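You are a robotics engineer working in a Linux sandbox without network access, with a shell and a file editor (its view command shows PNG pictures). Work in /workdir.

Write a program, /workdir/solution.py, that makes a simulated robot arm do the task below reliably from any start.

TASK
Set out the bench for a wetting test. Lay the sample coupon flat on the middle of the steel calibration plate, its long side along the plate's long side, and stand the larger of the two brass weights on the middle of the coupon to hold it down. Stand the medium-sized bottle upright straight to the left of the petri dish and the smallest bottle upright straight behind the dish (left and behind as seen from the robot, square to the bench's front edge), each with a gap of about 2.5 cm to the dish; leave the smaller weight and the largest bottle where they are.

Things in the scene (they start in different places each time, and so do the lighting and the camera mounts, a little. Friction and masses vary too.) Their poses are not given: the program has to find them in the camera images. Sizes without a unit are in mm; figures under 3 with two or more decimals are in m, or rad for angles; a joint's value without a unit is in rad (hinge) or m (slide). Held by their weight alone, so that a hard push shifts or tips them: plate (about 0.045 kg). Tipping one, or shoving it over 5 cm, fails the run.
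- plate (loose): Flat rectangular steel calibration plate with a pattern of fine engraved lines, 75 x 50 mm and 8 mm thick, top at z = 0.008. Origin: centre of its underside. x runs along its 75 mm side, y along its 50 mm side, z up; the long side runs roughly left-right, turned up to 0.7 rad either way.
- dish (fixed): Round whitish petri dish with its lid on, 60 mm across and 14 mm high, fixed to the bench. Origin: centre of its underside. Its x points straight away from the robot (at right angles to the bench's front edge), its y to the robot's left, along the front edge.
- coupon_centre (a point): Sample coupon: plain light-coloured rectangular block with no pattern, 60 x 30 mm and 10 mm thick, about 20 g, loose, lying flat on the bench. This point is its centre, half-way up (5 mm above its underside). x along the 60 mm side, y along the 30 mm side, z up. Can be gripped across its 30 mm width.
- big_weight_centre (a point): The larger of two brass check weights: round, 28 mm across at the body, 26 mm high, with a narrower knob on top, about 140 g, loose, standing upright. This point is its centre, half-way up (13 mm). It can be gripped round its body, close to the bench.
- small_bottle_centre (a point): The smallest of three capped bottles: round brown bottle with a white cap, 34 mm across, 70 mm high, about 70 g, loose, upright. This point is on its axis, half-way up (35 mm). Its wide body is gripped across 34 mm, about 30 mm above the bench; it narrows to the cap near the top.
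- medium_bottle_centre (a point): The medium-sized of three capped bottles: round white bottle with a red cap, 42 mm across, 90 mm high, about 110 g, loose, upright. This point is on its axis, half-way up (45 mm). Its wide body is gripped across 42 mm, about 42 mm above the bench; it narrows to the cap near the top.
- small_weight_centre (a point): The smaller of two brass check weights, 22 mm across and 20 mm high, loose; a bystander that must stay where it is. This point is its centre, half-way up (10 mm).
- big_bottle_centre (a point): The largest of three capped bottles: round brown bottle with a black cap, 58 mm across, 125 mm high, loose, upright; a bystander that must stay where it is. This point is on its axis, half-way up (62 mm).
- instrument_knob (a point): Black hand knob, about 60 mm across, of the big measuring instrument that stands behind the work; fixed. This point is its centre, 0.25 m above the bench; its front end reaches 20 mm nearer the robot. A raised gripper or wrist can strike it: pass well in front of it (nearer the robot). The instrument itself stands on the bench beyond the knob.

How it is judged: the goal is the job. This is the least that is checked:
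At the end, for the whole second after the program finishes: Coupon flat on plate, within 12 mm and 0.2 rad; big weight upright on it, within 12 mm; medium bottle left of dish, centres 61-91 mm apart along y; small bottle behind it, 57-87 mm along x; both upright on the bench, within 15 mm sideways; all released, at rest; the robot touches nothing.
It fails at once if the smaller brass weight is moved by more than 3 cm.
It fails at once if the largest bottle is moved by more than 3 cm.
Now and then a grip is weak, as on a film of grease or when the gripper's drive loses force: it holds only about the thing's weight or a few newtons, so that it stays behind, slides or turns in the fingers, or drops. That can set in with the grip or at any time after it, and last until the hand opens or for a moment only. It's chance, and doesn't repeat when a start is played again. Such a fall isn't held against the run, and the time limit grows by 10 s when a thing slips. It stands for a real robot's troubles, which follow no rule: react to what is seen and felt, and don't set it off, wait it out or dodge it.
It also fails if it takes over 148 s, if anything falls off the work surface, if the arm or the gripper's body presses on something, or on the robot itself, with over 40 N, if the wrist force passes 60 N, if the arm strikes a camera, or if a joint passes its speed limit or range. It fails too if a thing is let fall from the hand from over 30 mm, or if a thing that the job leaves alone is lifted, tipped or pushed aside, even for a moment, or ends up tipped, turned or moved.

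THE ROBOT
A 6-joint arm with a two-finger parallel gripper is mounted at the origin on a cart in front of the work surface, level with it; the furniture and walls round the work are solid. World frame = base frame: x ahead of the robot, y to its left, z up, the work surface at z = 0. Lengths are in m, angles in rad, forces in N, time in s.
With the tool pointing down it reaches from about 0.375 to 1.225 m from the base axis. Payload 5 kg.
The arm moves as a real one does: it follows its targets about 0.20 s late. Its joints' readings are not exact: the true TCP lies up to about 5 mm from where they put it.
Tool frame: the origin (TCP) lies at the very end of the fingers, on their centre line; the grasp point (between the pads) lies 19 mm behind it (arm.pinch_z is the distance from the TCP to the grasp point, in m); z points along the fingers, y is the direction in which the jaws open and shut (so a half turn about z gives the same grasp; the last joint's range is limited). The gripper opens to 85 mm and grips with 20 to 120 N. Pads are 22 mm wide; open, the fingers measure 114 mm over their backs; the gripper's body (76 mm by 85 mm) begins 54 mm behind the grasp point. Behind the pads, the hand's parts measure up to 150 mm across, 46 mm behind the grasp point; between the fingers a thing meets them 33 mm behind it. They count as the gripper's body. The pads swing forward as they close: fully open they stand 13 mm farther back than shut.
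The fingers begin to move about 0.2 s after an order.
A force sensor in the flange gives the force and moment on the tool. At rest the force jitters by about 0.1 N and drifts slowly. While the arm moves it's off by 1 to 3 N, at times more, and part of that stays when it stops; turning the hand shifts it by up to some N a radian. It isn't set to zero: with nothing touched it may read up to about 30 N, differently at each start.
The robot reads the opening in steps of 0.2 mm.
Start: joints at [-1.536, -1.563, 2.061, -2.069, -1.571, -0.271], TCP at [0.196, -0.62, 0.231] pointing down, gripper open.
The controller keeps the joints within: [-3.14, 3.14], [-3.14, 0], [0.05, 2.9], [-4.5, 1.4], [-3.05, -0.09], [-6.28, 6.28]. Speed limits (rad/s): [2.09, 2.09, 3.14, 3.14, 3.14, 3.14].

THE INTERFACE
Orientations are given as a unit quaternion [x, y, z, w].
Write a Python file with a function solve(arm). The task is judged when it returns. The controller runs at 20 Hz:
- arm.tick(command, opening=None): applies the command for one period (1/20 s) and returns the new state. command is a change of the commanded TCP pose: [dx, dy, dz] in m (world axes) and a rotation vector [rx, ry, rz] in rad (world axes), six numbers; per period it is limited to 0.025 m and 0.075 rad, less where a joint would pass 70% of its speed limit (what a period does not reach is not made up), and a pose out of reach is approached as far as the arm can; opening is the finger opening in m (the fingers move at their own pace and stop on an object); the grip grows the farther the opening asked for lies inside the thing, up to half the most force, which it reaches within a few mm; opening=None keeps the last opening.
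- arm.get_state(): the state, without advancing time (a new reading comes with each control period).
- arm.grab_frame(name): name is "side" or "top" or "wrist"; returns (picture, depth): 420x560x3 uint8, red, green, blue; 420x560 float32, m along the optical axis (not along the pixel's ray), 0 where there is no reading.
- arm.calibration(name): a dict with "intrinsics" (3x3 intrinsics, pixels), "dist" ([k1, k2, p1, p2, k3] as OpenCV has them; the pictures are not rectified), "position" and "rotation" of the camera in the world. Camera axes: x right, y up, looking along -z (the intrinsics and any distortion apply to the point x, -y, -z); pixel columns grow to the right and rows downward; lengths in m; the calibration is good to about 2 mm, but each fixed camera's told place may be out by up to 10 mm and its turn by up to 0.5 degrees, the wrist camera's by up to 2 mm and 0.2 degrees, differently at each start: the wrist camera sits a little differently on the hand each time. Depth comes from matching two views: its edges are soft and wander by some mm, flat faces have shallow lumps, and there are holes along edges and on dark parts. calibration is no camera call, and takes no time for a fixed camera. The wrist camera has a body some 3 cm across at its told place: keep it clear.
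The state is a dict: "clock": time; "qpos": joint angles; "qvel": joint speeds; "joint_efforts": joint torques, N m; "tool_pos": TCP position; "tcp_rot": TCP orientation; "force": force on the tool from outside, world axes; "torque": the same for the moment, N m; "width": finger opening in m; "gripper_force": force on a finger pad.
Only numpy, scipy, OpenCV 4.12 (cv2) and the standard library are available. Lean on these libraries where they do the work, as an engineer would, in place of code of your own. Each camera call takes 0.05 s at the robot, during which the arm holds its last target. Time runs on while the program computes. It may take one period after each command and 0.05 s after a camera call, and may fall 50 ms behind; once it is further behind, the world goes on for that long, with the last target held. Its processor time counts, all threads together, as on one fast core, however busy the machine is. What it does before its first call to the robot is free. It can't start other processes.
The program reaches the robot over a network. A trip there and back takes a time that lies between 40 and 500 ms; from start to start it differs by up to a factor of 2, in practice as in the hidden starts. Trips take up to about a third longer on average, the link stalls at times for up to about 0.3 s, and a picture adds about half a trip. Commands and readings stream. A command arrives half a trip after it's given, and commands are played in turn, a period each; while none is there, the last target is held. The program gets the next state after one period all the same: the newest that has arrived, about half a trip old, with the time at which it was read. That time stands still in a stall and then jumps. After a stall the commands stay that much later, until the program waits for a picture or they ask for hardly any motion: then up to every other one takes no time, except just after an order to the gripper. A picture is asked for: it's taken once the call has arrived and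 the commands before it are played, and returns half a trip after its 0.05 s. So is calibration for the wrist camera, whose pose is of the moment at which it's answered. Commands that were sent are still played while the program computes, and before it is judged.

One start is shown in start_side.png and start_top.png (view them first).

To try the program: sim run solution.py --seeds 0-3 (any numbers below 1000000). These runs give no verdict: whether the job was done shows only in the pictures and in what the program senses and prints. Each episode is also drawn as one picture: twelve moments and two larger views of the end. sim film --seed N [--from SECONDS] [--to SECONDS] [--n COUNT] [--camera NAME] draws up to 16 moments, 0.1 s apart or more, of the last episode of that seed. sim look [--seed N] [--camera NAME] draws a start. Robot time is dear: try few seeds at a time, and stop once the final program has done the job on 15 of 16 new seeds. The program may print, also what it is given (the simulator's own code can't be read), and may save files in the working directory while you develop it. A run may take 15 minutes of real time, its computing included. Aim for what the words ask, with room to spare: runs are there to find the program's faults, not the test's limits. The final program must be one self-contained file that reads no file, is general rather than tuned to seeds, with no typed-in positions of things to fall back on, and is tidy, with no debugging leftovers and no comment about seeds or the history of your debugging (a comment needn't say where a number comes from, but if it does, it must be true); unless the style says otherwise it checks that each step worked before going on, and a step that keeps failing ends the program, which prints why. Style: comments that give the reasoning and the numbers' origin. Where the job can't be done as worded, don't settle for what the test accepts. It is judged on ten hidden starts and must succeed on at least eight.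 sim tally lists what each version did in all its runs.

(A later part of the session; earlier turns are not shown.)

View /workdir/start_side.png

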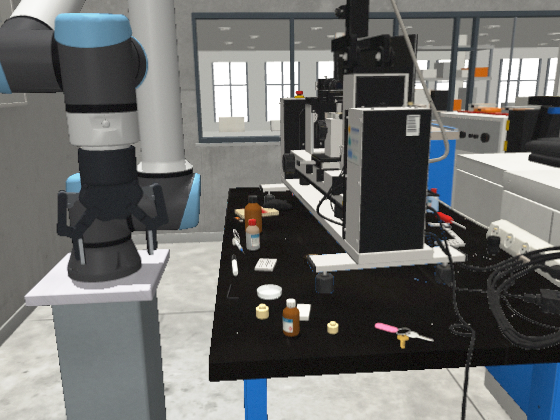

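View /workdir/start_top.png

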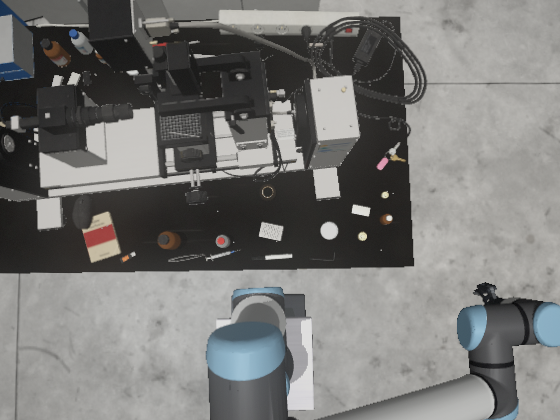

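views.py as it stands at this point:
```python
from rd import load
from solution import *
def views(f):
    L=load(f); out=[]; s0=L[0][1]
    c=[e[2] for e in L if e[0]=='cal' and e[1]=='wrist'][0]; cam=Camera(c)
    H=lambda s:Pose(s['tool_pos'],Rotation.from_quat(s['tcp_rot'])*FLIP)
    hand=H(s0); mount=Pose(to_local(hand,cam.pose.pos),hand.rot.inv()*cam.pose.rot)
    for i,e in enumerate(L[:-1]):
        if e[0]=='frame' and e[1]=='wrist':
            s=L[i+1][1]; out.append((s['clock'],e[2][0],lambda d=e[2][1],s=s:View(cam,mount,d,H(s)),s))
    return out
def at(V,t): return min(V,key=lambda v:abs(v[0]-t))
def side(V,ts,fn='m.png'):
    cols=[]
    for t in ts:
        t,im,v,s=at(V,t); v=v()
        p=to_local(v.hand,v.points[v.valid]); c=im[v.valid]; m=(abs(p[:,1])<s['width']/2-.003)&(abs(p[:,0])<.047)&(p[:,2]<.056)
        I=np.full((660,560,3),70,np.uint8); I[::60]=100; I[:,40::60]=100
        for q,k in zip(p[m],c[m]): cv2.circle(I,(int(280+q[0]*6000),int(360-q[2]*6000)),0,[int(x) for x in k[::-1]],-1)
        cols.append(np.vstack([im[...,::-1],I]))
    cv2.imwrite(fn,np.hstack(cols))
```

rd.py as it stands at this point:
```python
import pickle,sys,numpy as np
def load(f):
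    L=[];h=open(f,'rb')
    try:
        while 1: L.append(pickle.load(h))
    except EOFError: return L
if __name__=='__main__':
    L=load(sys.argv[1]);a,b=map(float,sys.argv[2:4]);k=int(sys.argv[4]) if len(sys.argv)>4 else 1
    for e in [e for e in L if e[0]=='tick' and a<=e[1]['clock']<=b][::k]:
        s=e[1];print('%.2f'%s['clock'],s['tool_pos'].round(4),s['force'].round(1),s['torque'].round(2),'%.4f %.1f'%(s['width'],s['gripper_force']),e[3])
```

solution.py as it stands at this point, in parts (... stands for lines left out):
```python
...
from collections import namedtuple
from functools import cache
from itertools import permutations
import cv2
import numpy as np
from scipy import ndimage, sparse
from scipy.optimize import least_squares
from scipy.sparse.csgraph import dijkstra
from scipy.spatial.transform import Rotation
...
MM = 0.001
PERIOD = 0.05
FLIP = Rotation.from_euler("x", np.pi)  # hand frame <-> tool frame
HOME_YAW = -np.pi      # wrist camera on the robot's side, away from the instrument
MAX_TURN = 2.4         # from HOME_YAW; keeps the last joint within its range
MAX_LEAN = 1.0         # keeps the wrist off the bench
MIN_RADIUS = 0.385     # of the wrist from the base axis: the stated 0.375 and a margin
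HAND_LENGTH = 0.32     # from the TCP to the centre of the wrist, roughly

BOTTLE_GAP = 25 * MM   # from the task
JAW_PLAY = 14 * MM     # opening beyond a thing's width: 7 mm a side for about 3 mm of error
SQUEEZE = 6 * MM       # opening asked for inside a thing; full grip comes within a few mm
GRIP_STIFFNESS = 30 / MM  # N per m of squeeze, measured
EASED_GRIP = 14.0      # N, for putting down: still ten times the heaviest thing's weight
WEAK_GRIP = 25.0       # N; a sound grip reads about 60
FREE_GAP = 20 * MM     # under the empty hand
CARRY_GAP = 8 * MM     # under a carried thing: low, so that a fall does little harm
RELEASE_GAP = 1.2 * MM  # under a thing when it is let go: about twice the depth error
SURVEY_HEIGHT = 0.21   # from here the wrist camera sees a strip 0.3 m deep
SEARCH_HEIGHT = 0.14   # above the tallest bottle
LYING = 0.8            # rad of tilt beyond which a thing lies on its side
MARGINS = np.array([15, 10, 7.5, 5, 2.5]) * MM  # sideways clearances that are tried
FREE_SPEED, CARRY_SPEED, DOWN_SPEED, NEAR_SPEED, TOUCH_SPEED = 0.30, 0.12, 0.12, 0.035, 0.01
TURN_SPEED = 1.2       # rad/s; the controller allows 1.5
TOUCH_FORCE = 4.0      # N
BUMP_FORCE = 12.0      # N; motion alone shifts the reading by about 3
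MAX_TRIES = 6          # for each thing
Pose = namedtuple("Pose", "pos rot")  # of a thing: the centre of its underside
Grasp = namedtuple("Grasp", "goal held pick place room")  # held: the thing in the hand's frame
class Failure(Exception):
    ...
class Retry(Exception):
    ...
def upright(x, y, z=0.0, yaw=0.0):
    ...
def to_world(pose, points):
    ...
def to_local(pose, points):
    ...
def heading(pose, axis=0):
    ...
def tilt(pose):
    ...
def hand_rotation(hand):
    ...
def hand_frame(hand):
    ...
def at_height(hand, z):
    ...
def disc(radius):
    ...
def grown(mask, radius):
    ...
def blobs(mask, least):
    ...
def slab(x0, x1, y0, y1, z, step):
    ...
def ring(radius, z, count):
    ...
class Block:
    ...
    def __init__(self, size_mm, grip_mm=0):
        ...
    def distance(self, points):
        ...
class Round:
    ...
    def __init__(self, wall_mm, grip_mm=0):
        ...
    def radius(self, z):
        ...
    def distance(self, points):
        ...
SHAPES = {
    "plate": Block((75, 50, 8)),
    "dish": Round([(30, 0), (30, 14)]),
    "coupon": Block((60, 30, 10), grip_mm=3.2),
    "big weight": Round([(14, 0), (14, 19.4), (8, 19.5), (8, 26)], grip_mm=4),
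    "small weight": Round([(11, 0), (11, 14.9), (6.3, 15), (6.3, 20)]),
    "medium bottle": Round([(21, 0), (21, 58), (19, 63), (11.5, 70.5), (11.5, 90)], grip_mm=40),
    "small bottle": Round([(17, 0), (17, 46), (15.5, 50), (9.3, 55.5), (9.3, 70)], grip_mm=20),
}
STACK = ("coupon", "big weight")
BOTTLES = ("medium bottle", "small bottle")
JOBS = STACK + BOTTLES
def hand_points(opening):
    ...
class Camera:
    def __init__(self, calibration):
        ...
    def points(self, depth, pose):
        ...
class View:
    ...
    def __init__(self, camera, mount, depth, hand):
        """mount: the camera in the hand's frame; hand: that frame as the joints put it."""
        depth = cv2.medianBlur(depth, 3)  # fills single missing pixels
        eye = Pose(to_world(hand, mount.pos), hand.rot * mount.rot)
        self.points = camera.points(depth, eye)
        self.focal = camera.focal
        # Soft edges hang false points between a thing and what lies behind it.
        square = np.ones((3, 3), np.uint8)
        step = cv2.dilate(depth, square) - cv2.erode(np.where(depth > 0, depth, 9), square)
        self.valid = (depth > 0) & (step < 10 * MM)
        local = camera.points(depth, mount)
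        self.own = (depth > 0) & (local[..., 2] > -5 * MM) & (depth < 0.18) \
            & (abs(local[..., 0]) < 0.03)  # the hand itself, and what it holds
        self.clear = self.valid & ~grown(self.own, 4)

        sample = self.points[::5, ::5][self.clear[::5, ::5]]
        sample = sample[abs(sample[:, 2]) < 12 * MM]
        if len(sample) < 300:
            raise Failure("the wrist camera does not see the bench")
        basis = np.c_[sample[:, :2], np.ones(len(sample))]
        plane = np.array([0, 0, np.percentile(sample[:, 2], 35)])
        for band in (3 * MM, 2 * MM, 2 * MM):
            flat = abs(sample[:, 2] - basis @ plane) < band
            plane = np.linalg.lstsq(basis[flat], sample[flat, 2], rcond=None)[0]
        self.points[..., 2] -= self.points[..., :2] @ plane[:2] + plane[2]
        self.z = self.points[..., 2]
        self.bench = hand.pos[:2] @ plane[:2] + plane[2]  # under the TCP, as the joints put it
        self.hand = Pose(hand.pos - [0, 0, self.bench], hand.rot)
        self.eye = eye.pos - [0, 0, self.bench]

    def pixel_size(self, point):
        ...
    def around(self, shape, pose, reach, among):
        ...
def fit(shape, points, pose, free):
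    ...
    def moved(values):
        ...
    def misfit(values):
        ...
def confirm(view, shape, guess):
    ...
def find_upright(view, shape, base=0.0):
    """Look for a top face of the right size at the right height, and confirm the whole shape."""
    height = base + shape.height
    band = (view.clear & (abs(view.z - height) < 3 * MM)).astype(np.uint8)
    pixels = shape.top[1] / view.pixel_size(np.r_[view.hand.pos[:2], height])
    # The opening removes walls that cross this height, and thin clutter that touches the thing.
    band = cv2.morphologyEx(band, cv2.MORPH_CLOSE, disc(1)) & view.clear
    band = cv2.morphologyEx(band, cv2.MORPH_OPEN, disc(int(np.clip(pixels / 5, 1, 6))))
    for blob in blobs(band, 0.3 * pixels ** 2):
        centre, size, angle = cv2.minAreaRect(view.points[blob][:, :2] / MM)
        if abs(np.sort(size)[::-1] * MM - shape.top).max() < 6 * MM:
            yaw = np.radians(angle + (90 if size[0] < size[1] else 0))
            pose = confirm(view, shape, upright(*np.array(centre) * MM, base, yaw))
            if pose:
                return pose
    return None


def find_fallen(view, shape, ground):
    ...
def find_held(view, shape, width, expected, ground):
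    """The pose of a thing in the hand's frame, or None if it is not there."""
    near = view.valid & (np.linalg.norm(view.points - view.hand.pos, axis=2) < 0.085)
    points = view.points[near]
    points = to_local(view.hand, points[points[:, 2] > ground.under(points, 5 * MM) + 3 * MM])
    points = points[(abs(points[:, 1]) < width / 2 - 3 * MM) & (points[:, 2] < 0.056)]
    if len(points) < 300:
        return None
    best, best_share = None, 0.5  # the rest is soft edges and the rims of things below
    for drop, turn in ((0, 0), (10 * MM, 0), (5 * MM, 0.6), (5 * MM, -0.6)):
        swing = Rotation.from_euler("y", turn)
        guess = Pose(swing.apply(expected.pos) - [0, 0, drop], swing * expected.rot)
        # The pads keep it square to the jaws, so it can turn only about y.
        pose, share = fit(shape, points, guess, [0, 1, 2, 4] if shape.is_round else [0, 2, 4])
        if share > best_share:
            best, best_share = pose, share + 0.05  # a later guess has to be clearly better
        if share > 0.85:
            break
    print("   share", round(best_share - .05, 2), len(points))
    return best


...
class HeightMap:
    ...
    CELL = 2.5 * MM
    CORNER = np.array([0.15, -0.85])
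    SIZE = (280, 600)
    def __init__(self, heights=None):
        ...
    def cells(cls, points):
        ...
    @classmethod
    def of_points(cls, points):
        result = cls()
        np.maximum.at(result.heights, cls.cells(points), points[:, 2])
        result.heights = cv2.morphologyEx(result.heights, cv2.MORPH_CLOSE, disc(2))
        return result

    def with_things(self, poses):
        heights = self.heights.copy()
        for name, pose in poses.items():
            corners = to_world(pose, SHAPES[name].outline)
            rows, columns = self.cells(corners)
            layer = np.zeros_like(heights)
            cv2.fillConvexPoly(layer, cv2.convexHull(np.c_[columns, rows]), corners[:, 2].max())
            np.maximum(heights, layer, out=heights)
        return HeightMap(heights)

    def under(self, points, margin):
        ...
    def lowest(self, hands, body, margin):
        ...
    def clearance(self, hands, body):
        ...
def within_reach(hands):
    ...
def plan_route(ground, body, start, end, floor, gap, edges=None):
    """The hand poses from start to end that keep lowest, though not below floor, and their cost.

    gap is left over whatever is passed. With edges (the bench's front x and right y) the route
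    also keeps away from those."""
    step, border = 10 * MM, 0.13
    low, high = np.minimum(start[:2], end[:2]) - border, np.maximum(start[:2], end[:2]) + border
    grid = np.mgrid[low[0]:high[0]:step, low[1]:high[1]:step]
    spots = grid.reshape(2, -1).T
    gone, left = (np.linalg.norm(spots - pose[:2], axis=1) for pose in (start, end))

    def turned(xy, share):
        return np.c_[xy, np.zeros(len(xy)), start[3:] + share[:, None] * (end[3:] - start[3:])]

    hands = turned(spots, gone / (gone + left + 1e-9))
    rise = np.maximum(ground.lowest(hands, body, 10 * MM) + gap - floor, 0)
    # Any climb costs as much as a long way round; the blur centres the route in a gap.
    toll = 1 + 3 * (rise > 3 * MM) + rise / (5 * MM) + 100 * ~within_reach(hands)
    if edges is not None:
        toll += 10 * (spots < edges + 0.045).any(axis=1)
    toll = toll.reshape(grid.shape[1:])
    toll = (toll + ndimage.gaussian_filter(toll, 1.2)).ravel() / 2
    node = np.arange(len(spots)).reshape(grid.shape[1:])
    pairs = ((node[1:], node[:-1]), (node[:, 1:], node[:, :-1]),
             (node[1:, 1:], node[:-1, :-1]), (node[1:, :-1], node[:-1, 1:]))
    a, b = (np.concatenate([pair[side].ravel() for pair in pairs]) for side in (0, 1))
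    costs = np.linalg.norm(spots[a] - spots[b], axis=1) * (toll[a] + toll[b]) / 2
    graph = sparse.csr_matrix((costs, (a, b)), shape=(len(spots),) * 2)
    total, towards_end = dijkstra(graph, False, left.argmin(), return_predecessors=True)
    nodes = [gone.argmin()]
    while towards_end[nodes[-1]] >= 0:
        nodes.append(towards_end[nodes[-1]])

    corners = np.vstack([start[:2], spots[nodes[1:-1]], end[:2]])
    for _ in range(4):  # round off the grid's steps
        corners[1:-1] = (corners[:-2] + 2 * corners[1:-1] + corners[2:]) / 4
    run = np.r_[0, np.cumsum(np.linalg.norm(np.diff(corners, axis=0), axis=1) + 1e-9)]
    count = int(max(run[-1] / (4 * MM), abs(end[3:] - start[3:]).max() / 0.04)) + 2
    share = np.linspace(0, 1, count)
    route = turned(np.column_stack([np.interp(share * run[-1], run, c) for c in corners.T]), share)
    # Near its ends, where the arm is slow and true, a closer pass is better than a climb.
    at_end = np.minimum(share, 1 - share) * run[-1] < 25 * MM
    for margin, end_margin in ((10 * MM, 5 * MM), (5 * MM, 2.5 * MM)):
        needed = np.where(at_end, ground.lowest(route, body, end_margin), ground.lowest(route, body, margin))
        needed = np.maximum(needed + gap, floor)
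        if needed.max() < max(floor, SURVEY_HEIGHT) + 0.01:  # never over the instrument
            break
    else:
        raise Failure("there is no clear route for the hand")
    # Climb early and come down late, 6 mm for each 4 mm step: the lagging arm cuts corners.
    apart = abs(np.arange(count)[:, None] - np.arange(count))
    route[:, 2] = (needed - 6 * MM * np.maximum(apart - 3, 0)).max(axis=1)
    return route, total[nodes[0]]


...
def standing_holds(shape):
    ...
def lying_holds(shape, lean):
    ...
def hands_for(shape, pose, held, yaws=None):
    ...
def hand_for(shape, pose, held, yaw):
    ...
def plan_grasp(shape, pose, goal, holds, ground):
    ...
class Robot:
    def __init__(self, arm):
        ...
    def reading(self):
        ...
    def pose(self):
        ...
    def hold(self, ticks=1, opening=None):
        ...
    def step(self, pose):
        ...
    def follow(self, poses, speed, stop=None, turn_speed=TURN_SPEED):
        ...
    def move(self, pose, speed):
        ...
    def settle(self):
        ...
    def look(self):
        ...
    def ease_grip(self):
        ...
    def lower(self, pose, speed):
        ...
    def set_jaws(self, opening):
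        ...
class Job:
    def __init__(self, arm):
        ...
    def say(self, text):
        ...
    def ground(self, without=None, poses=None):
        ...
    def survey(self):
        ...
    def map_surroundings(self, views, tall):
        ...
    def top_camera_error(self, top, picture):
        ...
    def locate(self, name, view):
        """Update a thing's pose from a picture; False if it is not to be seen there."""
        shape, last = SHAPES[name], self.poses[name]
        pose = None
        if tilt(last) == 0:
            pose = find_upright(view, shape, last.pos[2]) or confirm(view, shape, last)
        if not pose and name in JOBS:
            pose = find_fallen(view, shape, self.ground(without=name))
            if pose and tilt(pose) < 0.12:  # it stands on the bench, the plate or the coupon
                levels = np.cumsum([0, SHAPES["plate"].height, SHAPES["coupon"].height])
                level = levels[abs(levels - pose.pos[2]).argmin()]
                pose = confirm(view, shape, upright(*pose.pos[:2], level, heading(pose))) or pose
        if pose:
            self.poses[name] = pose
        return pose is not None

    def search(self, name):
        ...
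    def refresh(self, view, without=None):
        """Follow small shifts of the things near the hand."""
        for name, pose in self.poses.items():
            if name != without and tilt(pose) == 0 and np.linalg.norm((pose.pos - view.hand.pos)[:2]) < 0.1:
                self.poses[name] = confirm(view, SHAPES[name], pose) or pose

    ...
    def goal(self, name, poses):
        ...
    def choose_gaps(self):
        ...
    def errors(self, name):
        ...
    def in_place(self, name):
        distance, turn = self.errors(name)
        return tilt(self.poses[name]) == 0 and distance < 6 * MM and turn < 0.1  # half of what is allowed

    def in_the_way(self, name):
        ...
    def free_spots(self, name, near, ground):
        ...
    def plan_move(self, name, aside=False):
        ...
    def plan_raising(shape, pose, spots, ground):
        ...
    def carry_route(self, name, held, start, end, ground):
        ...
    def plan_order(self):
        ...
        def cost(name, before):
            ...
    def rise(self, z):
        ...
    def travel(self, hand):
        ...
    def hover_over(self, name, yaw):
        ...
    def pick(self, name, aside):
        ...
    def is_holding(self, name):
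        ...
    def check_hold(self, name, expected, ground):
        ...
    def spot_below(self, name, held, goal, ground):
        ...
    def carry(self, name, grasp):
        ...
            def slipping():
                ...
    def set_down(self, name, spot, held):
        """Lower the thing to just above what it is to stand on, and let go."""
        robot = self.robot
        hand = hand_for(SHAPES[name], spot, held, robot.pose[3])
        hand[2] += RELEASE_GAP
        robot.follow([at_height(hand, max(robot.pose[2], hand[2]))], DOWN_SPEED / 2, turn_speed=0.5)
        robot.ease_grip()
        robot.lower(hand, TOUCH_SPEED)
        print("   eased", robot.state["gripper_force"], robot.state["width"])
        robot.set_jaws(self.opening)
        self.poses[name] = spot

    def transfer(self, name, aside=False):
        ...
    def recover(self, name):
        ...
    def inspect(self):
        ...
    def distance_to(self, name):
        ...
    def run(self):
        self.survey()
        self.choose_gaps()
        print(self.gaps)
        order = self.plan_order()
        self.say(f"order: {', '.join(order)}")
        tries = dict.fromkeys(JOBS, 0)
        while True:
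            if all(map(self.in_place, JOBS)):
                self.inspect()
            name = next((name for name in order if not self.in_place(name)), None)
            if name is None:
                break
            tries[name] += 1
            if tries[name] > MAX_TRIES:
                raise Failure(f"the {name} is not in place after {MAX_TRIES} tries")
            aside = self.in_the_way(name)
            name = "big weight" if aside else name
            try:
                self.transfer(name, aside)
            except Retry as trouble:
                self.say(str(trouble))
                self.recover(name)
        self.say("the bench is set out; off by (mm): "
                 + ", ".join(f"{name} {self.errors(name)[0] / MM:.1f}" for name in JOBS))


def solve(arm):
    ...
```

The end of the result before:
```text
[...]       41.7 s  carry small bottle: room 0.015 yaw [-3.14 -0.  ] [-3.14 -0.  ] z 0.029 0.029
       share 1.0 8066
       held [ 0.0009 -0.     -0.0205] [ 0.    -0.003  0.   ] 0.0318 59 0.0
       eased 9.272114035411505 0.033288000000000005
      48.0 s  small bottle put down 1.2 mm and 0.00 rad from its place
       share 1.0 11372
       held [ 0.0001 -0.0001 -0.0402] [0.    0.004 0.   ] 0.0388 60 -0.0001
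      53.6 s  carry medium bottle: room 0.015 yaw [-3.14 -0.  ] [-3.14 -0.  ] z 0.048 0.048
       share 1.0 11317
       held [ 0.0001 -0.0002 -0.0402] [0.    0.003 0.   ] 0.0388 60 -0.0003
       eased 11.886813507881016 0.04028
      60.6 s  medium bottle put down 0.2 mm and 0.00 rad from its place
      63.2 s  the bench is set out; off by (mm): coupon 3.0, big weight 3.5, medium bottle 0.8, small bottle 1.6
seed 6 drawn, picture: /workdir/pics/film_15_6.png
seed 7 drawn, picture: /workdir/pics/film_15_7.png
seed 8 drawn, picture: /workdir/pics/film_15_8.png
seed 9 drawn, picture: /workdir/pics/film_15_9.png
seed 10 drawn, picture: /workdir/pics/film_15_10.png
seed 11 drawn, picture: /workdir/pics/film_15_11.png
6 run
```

```bash
cd /workdir; wc -l solution.py; grep -n "^def \|^class \|    def " solution.py | awk '{print $1,$2,$3}' | tr '\n' ' '; sed -i 's/except EOFError/except (EOFError,pickle.UnpicklingError)/' rd.py; python3 - <<'E'
from views import *
ims=[]
for f,t0,t1,c in (('d/r_08335.pkl',45,65,(.43,-.024,-4.37)),('d/r_28744.pkl',44,74,(.445,-.055,-2.05))):
    V=views(f)
    for t,im,v,s in V:
        if t0<t<t1 and np.hypot(*(s['tool_pos'][:2]-c[:2]))<.05:
            w=v(); ims.append(im[...,::-1])
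            for n,b in (('plate',0),('coupon',.008)):
                for r in (find_upright(w,SHAPES[n],b),confirm(w,SHAPES[n],upright(c[0],c[1],b,c[2]))):
                    print(round(t,1),n,r and ((r.pos*1e3).round(1),round(heading(r)%np.pi,3)))
cv2.imwrite('m.png',np.hstack(ims))
E
```

View /workdir/m.png

```text
1060 solution.py
57:class Failure(Exception):  61:class Retry(Exception):  65:def upright(x, y, 69:def to_world(pose, points): 73:def to_local(pose, points): 77:def heading(pose, axis=0): 82:def tilt(pose):  86:def hand_rotation(hand):  90:def hand_frame(hand):  94:def at_height(hand, z): 98:def disc(radius):  102:def grown(mask, radius): 106:def blobs(mask, least): 113:def slab(x0, x1, 120:def ring(radius, z, 127:class Block:  130: def __init__(self, 138: def distance(self, 144:class Round:  147: def __init__(self, 158: def radius(self, 161: def distance(self, 190:def hand_points(opening):  207:class Camera:  208: def __init__(self, 217: def points(self, 223:class View:  226: def __init__(self, 256: def pixel_size(self, 259: def around(self, 269:def fit(shape, points, 276: def moved(values): 282: def misfit(values): 292:def confirm(view, shape, 306:def find_upright(view, shape, 324:def find_fallen(view, shape, 349:def find_held(view, shape, 373:class HeightMap:  379: def __init__(self, 384: def cells(cls, 389: def of_points(cls, 395: def with_things(self, 405: def under(self, 412: def lowest(self, 419: def clearance(self, 426:def within_reach(hands):  432:def plan_route(ground, body, 443: def turned(xy, 489:def standing_holds(shape):  495:def lying_holds(shape, lean): 506:def hands_for(shape, pose, 522:def hand_for(shape, pose, 528:def plan_grasp(shape, pose, 549:class Robot:  550: def __init__(self, 559: def reading(self): 565: def pose(self): 569: def hold(self, 573: def step(self, 579: def follow(self, 606: def move(self, 609: def settle(self): 622: def look(self): 630: def ease_grip(self): 634: def lower(self, 641: def set_jaws(self, 657:class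 Job:  658: def __init__(self, 666: def say(self, 669: def ground(self, 675: def survey(self): 713: def map_surroundings(self, 727: def top_camera_error(self, 740: def locate(self, 756: def search(self, 768: def refresh(self, 776: def goal(self, 784: def choose_gaps(self): 792: def errors(self, 798: def in_place(self, 802: def in_the_way(self, 808: def free_spots(self, 816: def plan_move(self, 832: def plan_raising(shape, 845: def carry_route(self, 851: def plan_order(self): 854: def cost(name, 870: def rise(self, 874: def travel(self, 883: def hover_over(self, 888: def pick(self, 914: def is_holding(self, 917: def check_hold(self, 939: def spot_below(self, 950: def carry(self, 967: def slipping(): 975: def set_down(self, 987: def transfer(self, 1001: def recover(self, 1015: def inspect(self): 1025: def distance_to(self, 1028: def run(self): 1055:def solve(arm):  45.8 plate None
45.8 plate (array([429.5, -23.7,   0. ]), np.float64(1.919))
45.8 coupon None
45.8 coupon (array([431., -24.,   8.]), np.float64(1.888))
62.2 plate None
62.2 plate (array([429.7, -23.5,   0. ]), np.float64(1.919))
62.2 coupon None
62.2 coupon (array([431. , -23.7,   8. ]), np.float64(1.88))
63.5 plate None
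63.5 plate (array([429.7, -23.6,   0. ]), np.float64(1.92))
63.5 coupon (array([563.2, -16.1,   8. ]), np.float64(1.056))
63.5 coupon (array([431.4, -23.8,   8. ]), np.float64(1.886))
44.3 plate None
44.3 plate (array([444.4, -56.3,   0. ]), np.float64(1.085))
44.3 coupon None
44.3 coupon (array([445.8, -59.5,   8. ]), np.float64(1.089))
71.6 plate None
71.6 plate (array([445.1, -55.9,   0. ]), np.float64(1.086))
71.6 coupon None
71.6 coupon (array([447. , -58.9,   8. ]), np.float64(1.091))
73.1 plate None
73.1 plate (array([443.6, -57.3,   0. ]), np.float64(1.087))
73.1 coupon None
73.1 coupon (array([445.1, -60.2,   8. ]), np.float64(1.088))
```

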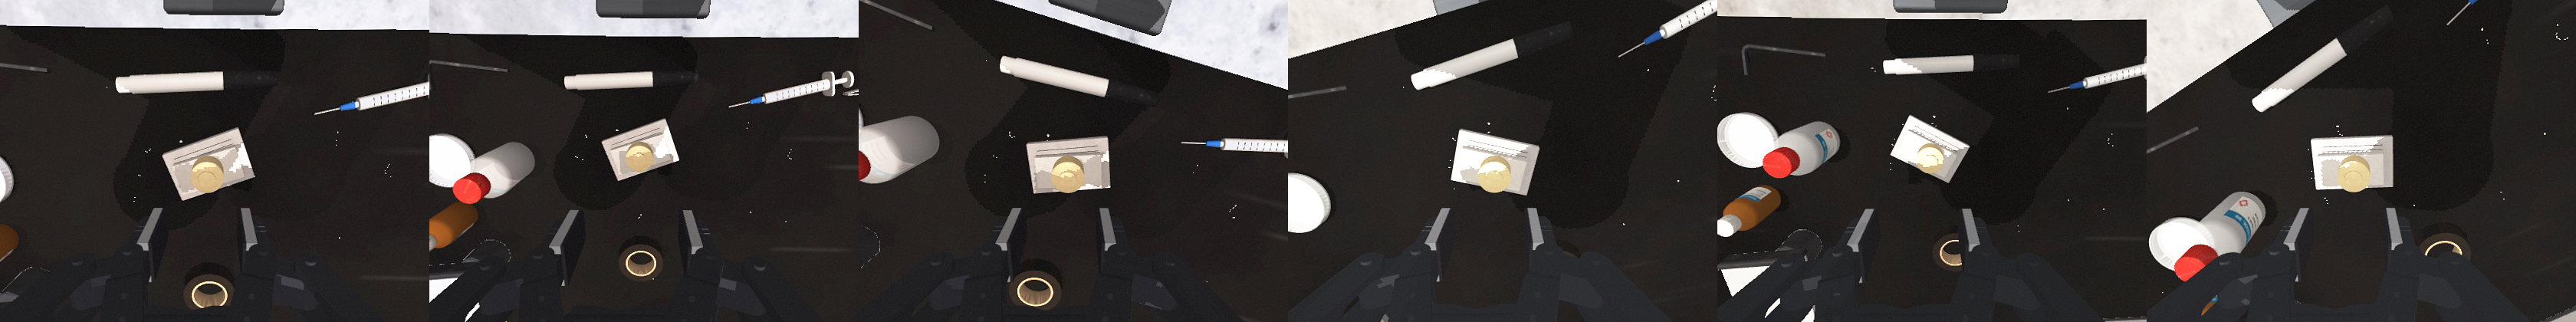

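```bash
cd /workdir; python3 - <<'E'
s=open('solution.py').read()
def rep(a,b,n=1):
    global s
    assert s.count(a)==n,(a,s.count(a)); s=s.replace(a,b)
rep("tilt(last) == 0","stands(last)")
rep("tilt(pose) == 0","stands(pose)")
rep("tilt(self.poses[name]) == 0","stands(self.poses[name])")
rep('''def hand_rotation(hand):''','''def stands(pose):
    """True for a pose that was confirmed as upright, not just fitted freely."""
    return tilt(pose) < 1e-4


def hand_rotation(hand):''')
rep('''        self.clear = self.valid & ~grown(self.own, 4)
''','''        hidden = grown(own, 4)
        self.clear = self.valid & ~hidden
        hidden[[0, -1]] = hidden[:, [0, -1]] = True
        self.rim = grown(hidden, 2)  # what touches this is seen only in part
''')
rep('''        self.own = (depth > 0) & (local[..., 2] > -5 * MM) & (depth < 0.18) \\
            & (abs(local[..., 0]) < 0.03)  # the hand itself, and what it holds
''','''        # The hand itself, and what it holds.
        own = (depth > 0) & (depth < 0.18) & (local[..., 2] > -5 * MM) & (abs(local[..., 0]) < 0.03)
''')
rep('''        if abs(np.sort(size)[::-1] * MM - shape.top).max() < 6 * MM:
''','''        if abs(np.sort(size)[::-1] * MM - shape.top).max() < 6 * MM and not view.rim[blob].any():
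''')
rep('''    def with_things(self, poses):
        heights = self.heights.copy()
''','''    def with_things(self, poses):
        """A copy with things drawn in. Loose ones must not even be brushed: they get a cell more."""
        heights = self.heights.copy()
''')
rep('''            np.maximum(heights, layer, out=heights)''','''            np.maximum(heights, layer if name == "dish" else cv2.dilate(layer, disc(1)), out=heights)''')
a=s.index("    for margin, end_margin in"); b=s.index("    # Climb early")
s=s[:a]+'''    wide, narrow = (np.maximum(np.where(at_end, ground.lowest(route, body, margin / 2),
                                        ground.lowest(route, body, margin)) + gap, floor)
                    for margin in (10 * MM, 5 * MM))
    needed = wide if wide.max() < narrow.max() + 25 * MM else narrow
    if needed.max() > max(floor, SURVEY_HEIGHT) + 0.01:  # never over the instrument
        raise Failure("there is no clear route for the hand")
'''+s[b:]
rep("EASED_GRIP = 14.0","EASED_GRIP = 15.0")
rep('''    print("   share", round(best_share - .05, 2), len(points))\n''','')
rep('''        print("   eased", robot.state["gripper_force"], robot.state["width"])\n''','')
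rep("        print(self.gaps)\n","")
open('solution.py','w').write(s)
h=open('harness.txt').read()
h=h.replace("s.w('frame',n,r)","s.w('frame',n,(cv2.imencode('.jpg',r[0])[1],(r[1]*1e4).astype(np.uint16)))")
open('harness.txt','w').write(h)
r=open('rd.py').read()
r=r.replace("while 1: L.append(pickle.load(h))","""while 1:
            e=pickle.load(h)
            if e[0]=='frame' and e[2][1].dtype==np.uint16:
                import cv2; e=(e[0],e[1],(cv2.imdecode(e[2][0],1),e[2][1].astype(np.float32)/1e4))
            L.append(e)""")
open('rd.py','w').write(r)
E
cat > topple.txt <<'E'

CASES=__CASES__
_po=Job.plan_order
def _plan_order(self):
    k=int(abs(self.robot.camera.pose.pos[0])*1e6)
    import glob
    for k in range(99):
        try: open('d/case%d'%k,'x'); break
        except FileExistsError: pass
    name,yaw,lean=CASES[k%len(CASES)]; print('TOPPLE',name,yaw,lean)
    order=_po(self); shape=SHAPES[name]; robot=self.robot
    g=self.pick(name,False); mid=(self.poses['dish'].pos+self.poses['plate'].pos)/2
    spot=upright(.485,mid[1]+np.sin(yaw)*-.03)
    g=g._replace(goal=spot,place=hand_for(shape,spot,g.held,g.place[3]))
    self.carry(name,g)
    robot.move(np.r_[robot.pose[:2],robot.pose[2]+.003,yaw,0],.05)
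    p=Pose(np.r_[robot.pose[:2],shape.width/2*np.sin(abs(lean))+.004],Rotation.from_euler('ZY',[yaw,lean]))
    robot.follow([hand_for(shape,p,g.held,yaw)],.05,turn_speed=.6); robot.settle(); robot.set_jaws(self.opening+.01); robot.hold(20)
    self.say('toppled'); self.recover(name); self.say(f'{self.poses[name].pos} {self.poses[name].rot.apply([0,0,1])}')
    return order
Job.plan_order=_plan_order
E
rm -f d/case*; sed 's/__CASES__/[("medium bottle",-1.9,.7),("small bottle",-3.14,-.0),("big weight",-4.5,.95)]/; s/-3.14,-.0/-2.9,.0/' topple.txt >/dev/null
sed 's/__CASES__/[("medium bottle",-1.6,.7),("small bottle",-4.4,.75),("big weight",-1.6,.98)]/' topple.txt | cat solution.py - harness.txt > dev.py; sim run dev.py --seeds 12-14
```

```text
seed 12: ran (65.87 s, 2.09 s of it while the program computed)
  peaks (forces smoothed over 0.04 s; joint_speed as a share of its limit): {'wrist_N': 12.99, 'joint_speed': 0.39}
  printed:
    d/r_19355.pkl
       9.5 s  found plate [ 0.428 -0.249], dish [ 0.426 -0.025], coupon [ 0.525 -0.328], big weight [ 0.419 -0.344], small weight [ 0.553 -0.426], medium bottle [0.427 0.116], small bottle [ 0.474 -0.425]
    TOPPLE medium bottle -1.6 0.7
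       held [-0.0001  0.0012 -0.0402] [0.    0.003 0.   ] 0.0382 60 0.0019
      15.6 s  carry medium bottle: room 0.015 yaw [-3.14 -0.  ] [-3.14 -0.  ] z 0.048 0.048
       held [ 0.      0.0011 -0.0403] [0.    0.001 0.   ] 0.0382 60 0.0017
      23.7 s  toppled
      26.2 s  [ 0.48636359 -0.13631967  0.02091169] [-2.12818249e-04 -9.99917643e-01 -1.28321019e-02]
      26.2 s  order: coupon, big weight, small bottle, medium bottle
       held [-0.0007  0.     -0.0035] [ 0.    -0.001  0.   ] 0.0277 59 0.0023
      31.4 s  carry coupon: room 0.015 yaw [-1.18  0.  ] [-2.01 -0.  ] z 0.011 0.019
       held [-0.0007  0.     -0.0034] [ 0.    -0.004  0.   ] 0.0277 59 0.0017
      37.1 s  coupon put down 1.4 mm and 0.01 rad from its place
       held [-0.0004  0.0007 -0.0043] [ 0.    -0.018  0.   ] 0.0251 59 0.0022
      41.8 s  carry big weight: room 0.015 yaw [-1.83 -0.  ] [-1.83 -0.  ] z 0.012 0.030
       held [-0.0004  0.0007 -0.0043] [ 0.    -0.015  0.   ] 0.0251 59 0.0018
      46.8 s  big weight put down 0.8 mm and 0.00 rad from its place
       held [ 0.      0.0008 -0.0205] [0.    0.004 0.   ] 0.0318 59 0.0024
      52.3 s  carry small bottle: room 0.015 yaw [-3.14 -0.  ] [-3.14 -0.  ] z 0.028 0.046
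       held [ 0.0002  0.0007 -0.0205] [ 0.    -0.001  0.   ] 0.0318 59 0.0017
      60.7 s  small bottle put down 0.7 mm and 0.00 rad from its place
      60.7 s  there is no room for the hand at the medium bottle or where it is to go
      62.0 s  there is no room for the hand at the medium bottle or where it is to go
      62.5 s  there is no room for the hand at the medium bottle or where it is to go
      63.0 s  there is no room for the hand at the medium bottle or where it is to go
      63.5 s  there is no room for the hand at the medium bottle or where it is to go
      64.0 s  there is no room for the hand at the medium bottle or where it is to go
      64.5 s  giving up: the medium bottle is not in place after 6 tries
seed 13: ran (117.03 s, 1.05 s of it while the program computed)
  peaks (forces smoothed over 0.04 s; joint_speed as a share of its limit): {'wrist_N': 17.49, 'joint_speed': 0.4}
  printed:
    d/r_29411.pkl
      10.1 s  found plate [ 0.422 -0.219], dish [ 0.442 -0.027], coupon [ 0.558 -0.414], big weight [ 0.399 -0.328], small weight [ 0.522 -0.325], medium bottle [0.43  0.124], small bottle [ 0.475 -0.438]
    TOPPLE big weight -1.6 0.98
       held [ 0.0001 -0.0006 -0.0042] [ 0.    -0.019  0.   ] 0.0254 59 0.0016
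      15.6 s  carry big weight: room 0.015 yaw [-3.14 -0.  ] [-3.14 -0.  ] z 0.012 0.020
       held [ 0.0002 -0.0005 -0.0042] [ 0.    -0.034  0.   ] 0.0254 59 0.0013
      24.9 s  toppled
      27.8 s  [ 0.49223256 -0.09953983  0.01386316] [-0.1581696  -0.98718196 -0.02131086]
      27.8 s  order: small bottle, coupon, big weight, medium bottle
       held [ 0.0003 -0.0003 -0.0279] [ 0.    -0.004  0.   ] 0.0331 7 0.0016
      34.4 s  weak grip on the small bottle: slid 8 mm, turned 0.00 rad, 7 N
      36.8 s  small bottle put down 411.6 mm and 0.00 rad from its place
       held [ 0.0003 -0.0003 -0.0202] [ 0.    -0.002  0.   ] 0.0319 59 0.0018
      40.9 s  carry small bottle: room 0.015 yaw [-3.14 -0.  ] [-3.14 -0.  ] z 0.028 0.056
       held [ 0.0002 -0.0003 -0.0203] [ 0.    -0.001  0.   ] 0.0319 59 0.0012
      49.5 s  small bottle put down 0.9 mm and 0.00 rad from its place
       held [-0.0005  0.     -0.0035] [ 0.    -0.002  0.   ] 0.0277 59 0.002
      56.3 s  carry coupon: room 0.015 yaw [-1.26  0.  ] [-1.91 -0.  ] z 0.011 0.019
       held [-0.0004  0.     -0.0034] [ 0.    -0.003  0.   ] 0.0277 59 0.0012
      63.3 s  coupon put down 1.0 mm and 0.02 rad from its place
       held [-0.012  -0.0007  0.0102] [0.    1.561 0.   ] 0.0257 59 0.0015
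      68.7 s  carry big weight: room 0.015 yaw [-1.69  0.06] [-1.57  0.  ] z 0.012 0.012
       held [-0.0121 -0.0005  0.0104] [0.    1.578 0.   ] 0.0257 59 0.0012
      73.6 s  big weight put down 138.0 mm and 0.00 rad from its place
       held [-0.0095 -0.0003 -0.0074] [0.    0.764 0.   ] 0.0246 59 0.0017
      79.1 s  carry big weight: room 0.005 yaw [-1.56  0.83] [-4.71 -0.79] z 0.024 0.124
       held [-0.0098 -0.0004 -0.0073] [0.    0.771 0.   ] 0.0246 59 0.0001
      90.5 s  big weight put down 128.0 mm and 0.00 rad from its place
       held [ 0.0005 -0.0006 -0.0043] [ 0.    -0.017  0.   ] 0.0255 59 0.0015
      95.5 s  carry big weight: room 0.015 yaw [-4.19  0.  ] [-4.19  0.  ] z 0.012 0.030
       held [ 0.0005 -0.0005 -0.0042] [ 0.    -0.017  0.   ] 0.0255 59 0.0012
     101.5 s  big weight put down 3.1 mm and 0.00 rad from its place
       held [ 0.0005 -0.0004 -0.0401] [ 0.    -0.003  0.   ] 0.0392 60 0.0012
     107.6 s  carry medium bottle: room 0.015 yaw [-3.14 -0.  ] [-3.14 -0.  ] z 0.048 0.048
       held [ 0.0004 -0.0004 -0.0401] [ 0.    -0.002  0.   ] 0.0392 60 0.001
     112.6 s  medium bottle put down 1.3 mm and 0.00 rad from its place
     115.6 s  the bench is set out; off by (mm): coupon 1.0, big weight 2.7, medium bottle 1.5, small bottle 1.0
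seed 14: ran (107.53 s, 0.95 s of it while the program computed)
  peaks (forces smoothed over 0.04 s; joint_speed as a share of its limit): {'wrist_N': 12.7, 'joint_speed': 0.45}
  printed:
    d/r_12702.pkl
      10.0 s  found plate [ 0.436 -0.236], dish [ 0.442 -0.048], coupon [0.422 0.135], big weight [ 0.566 -0.426], small weight [ 0.526 -0.337], medium bottle [ 0.414 -0.326], small bottle [ 0.454 -0.436]
    TOPPLE small bottle -4.4 0.75
       held [ 0.0004  0.0003 -0.0202] [ 0.    -0.004  0.   ] 0.0316 59 0.0011
      16.1 s  carry small bottle: room 0.015 yaw [-3.14 -0.  ] [-3.14 -0.  ] z 0.028 0.036
       held [ 0.0003  0.0003 -0.0201] [ 0.    -0.001  0.   ] 0.0316 59 0.0007
      24.6 s  toppled
      27.3 s  [ 0.47940034 -0.15249815  0.0166972 ] [-0.25950283  0.96559443 -0.01690233]
      27.3 s  order: coupon, medium bottle, small bottle, big weight
       held [ 0.0004  0.     -0.0032] [0. 0. 0.] 0.0278 59 0.0007
      33.7 s  carry coupon: room 0.015 yaw [-2.7 -0. ] [-4.27  0.  ] z 0.011 0.027
       held [ 0.0003  0.     -0.0032] [0. 0. 0.] 0.0278 59 0.0006
      42.0 s  coupon put down 1.3 mm and 0.01 rad from its place
       held [ 0.0004  0.0002 -0.04  ] [0.    0.001 0.   ] 0.0389 60 0.0008
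      47.6 s  carry medium bottle: room 0.015 yaw [-3.14 -0.  ] [-3.14 -0.  ] z 0.048 0.066
       held [ 0.0005  0.0002 -0.04  ] [ 0.    -0.002  0.   ] 0.0389 60 0.0003
      55.5 s  medium bottle put down 0.1 mm and 0.00 rad from its place
       held [ 0.0236 -0.0002 -0.0176] [ 0.    -0.784  0.   ] 0.0309 59 -0.0
      63.5 s  carry small bottle: room 0.015 yaw [-1.31 -0.8 ] [-2.09  0.79] z 0.024 0.040
       held [ 0.0228 -0.0002 -0.0202] [ 0.    -0.774  0.   ] 0.0304 60 0.0001
      65.4 s  carry small bottle: room 0.015 yaw [-1.31 -0.8 ] [-2.09  0.79] z 0.037 0.042
       held [ 0.0228 -0.0001 -0.0202] [ 0.    -0.773  0.   ] 0.0304 60 0.0013
      72.0 s  small bottle put down 98.1 mm and 0.00 rad from its place
       held [ 0.0006  0.0001 -0.0202] [ 0.    -0.003  0.   ] 0.0318 59 0.0008
      77.4 s  carry small bottle: room 0.015 yaw [-3.14 -0.  ] [-3.14 -0.  ] z 0.028 0.028
       held [ 0.0007  0.0001 -0.0202] [ 0.    -0.005  0.   ] 0.0318 59 0.0007
      82.7 s  small bottle put down 1.4 mm and 0.00 rad from its place
       held [ 0.001  -0.0001 -0.0117] [ 0.    -0.031  0.   ] 0.0268 7 0.0012
      88.9 s  weak grip on the big weight: slid 8 mm, turned 0.03 rad, 7 N
      91.3 s  big weight put down 229.4 mm and 0.00 rad from its place
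       held [ 0.0003  0.0001 -0.004 ] [ 0.    -0.013  0.   ] 0.0252 59 0.0015
      95.5 s  carry big weight: room 0.015 yaw [-3.14 -0.  ] [-3.14 -0.  ] z 0.012 0.030
       held [ 0.0001 -0.     -0.004 ] [ 0.    -0.001  0.   ] 0.0252 59 0.0006
     103.1 s  big weight put down 2.0 mm and 0.00 rad from its place
     106.1 s  the bench is set out; off by (mm): coupon 1.5, big weight 2.2, medium bottle 0.6, small bottle 1.3
seed 12 drawn, picture: /workdir/pics/film_18_12.png
seed 13 drawn, picture: /workdir/pics/film_18_13.png
seed 14 drawn, picture: /workdir/pics/film_18_14.png
3 run
```

View /workdir/pics/film_18_12.png

```bash
cd /workdir; sim film --seed 13 --from 76 --to 90 --n 12 --camera side
```

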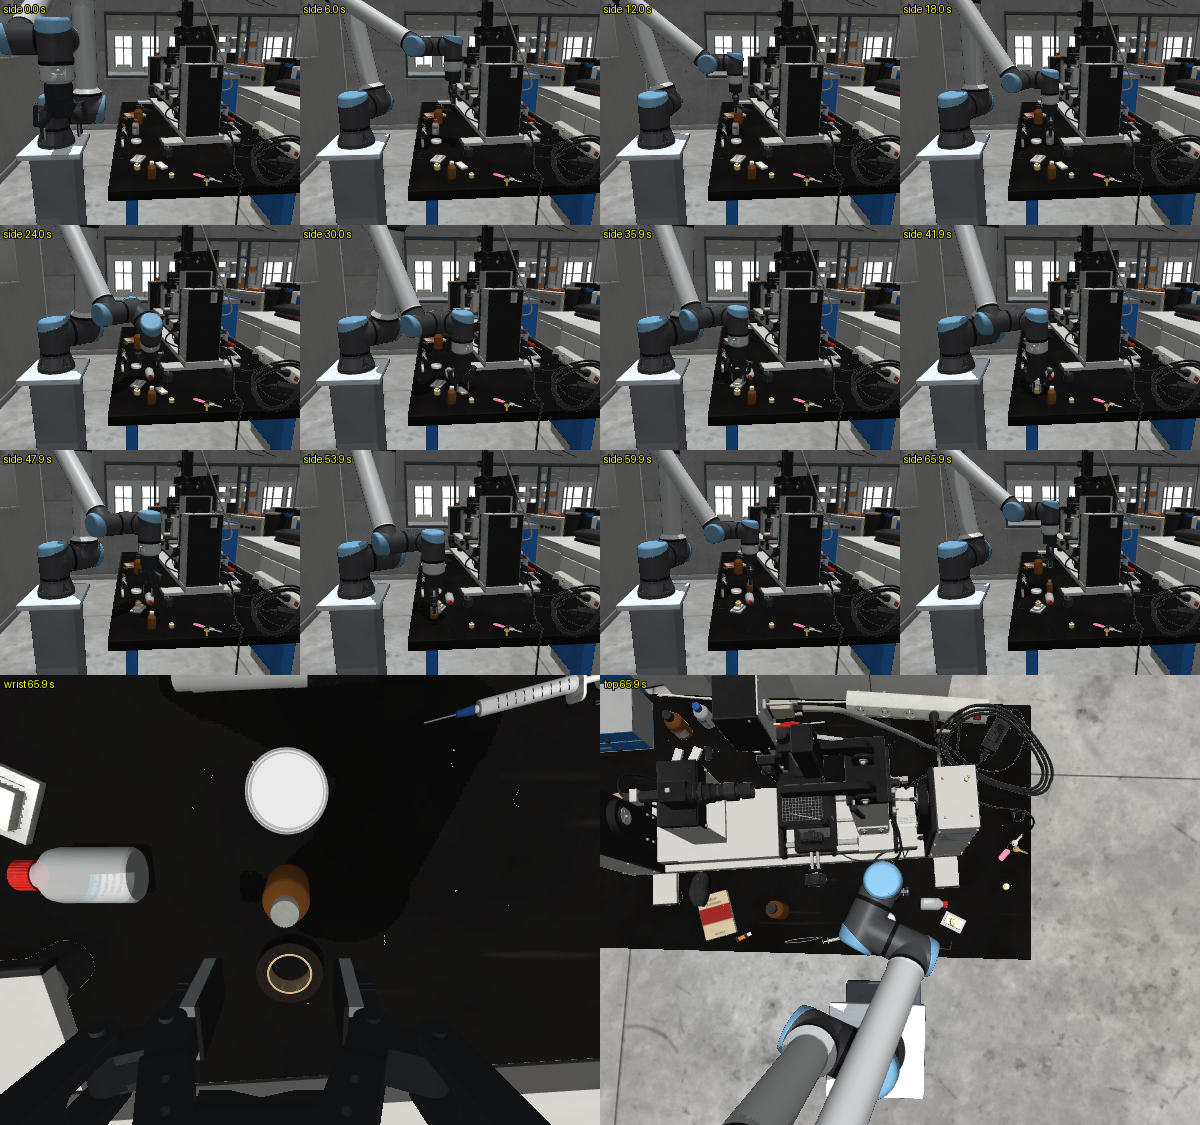

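```text
picture: /workdir/pics/part_1_13.png
```

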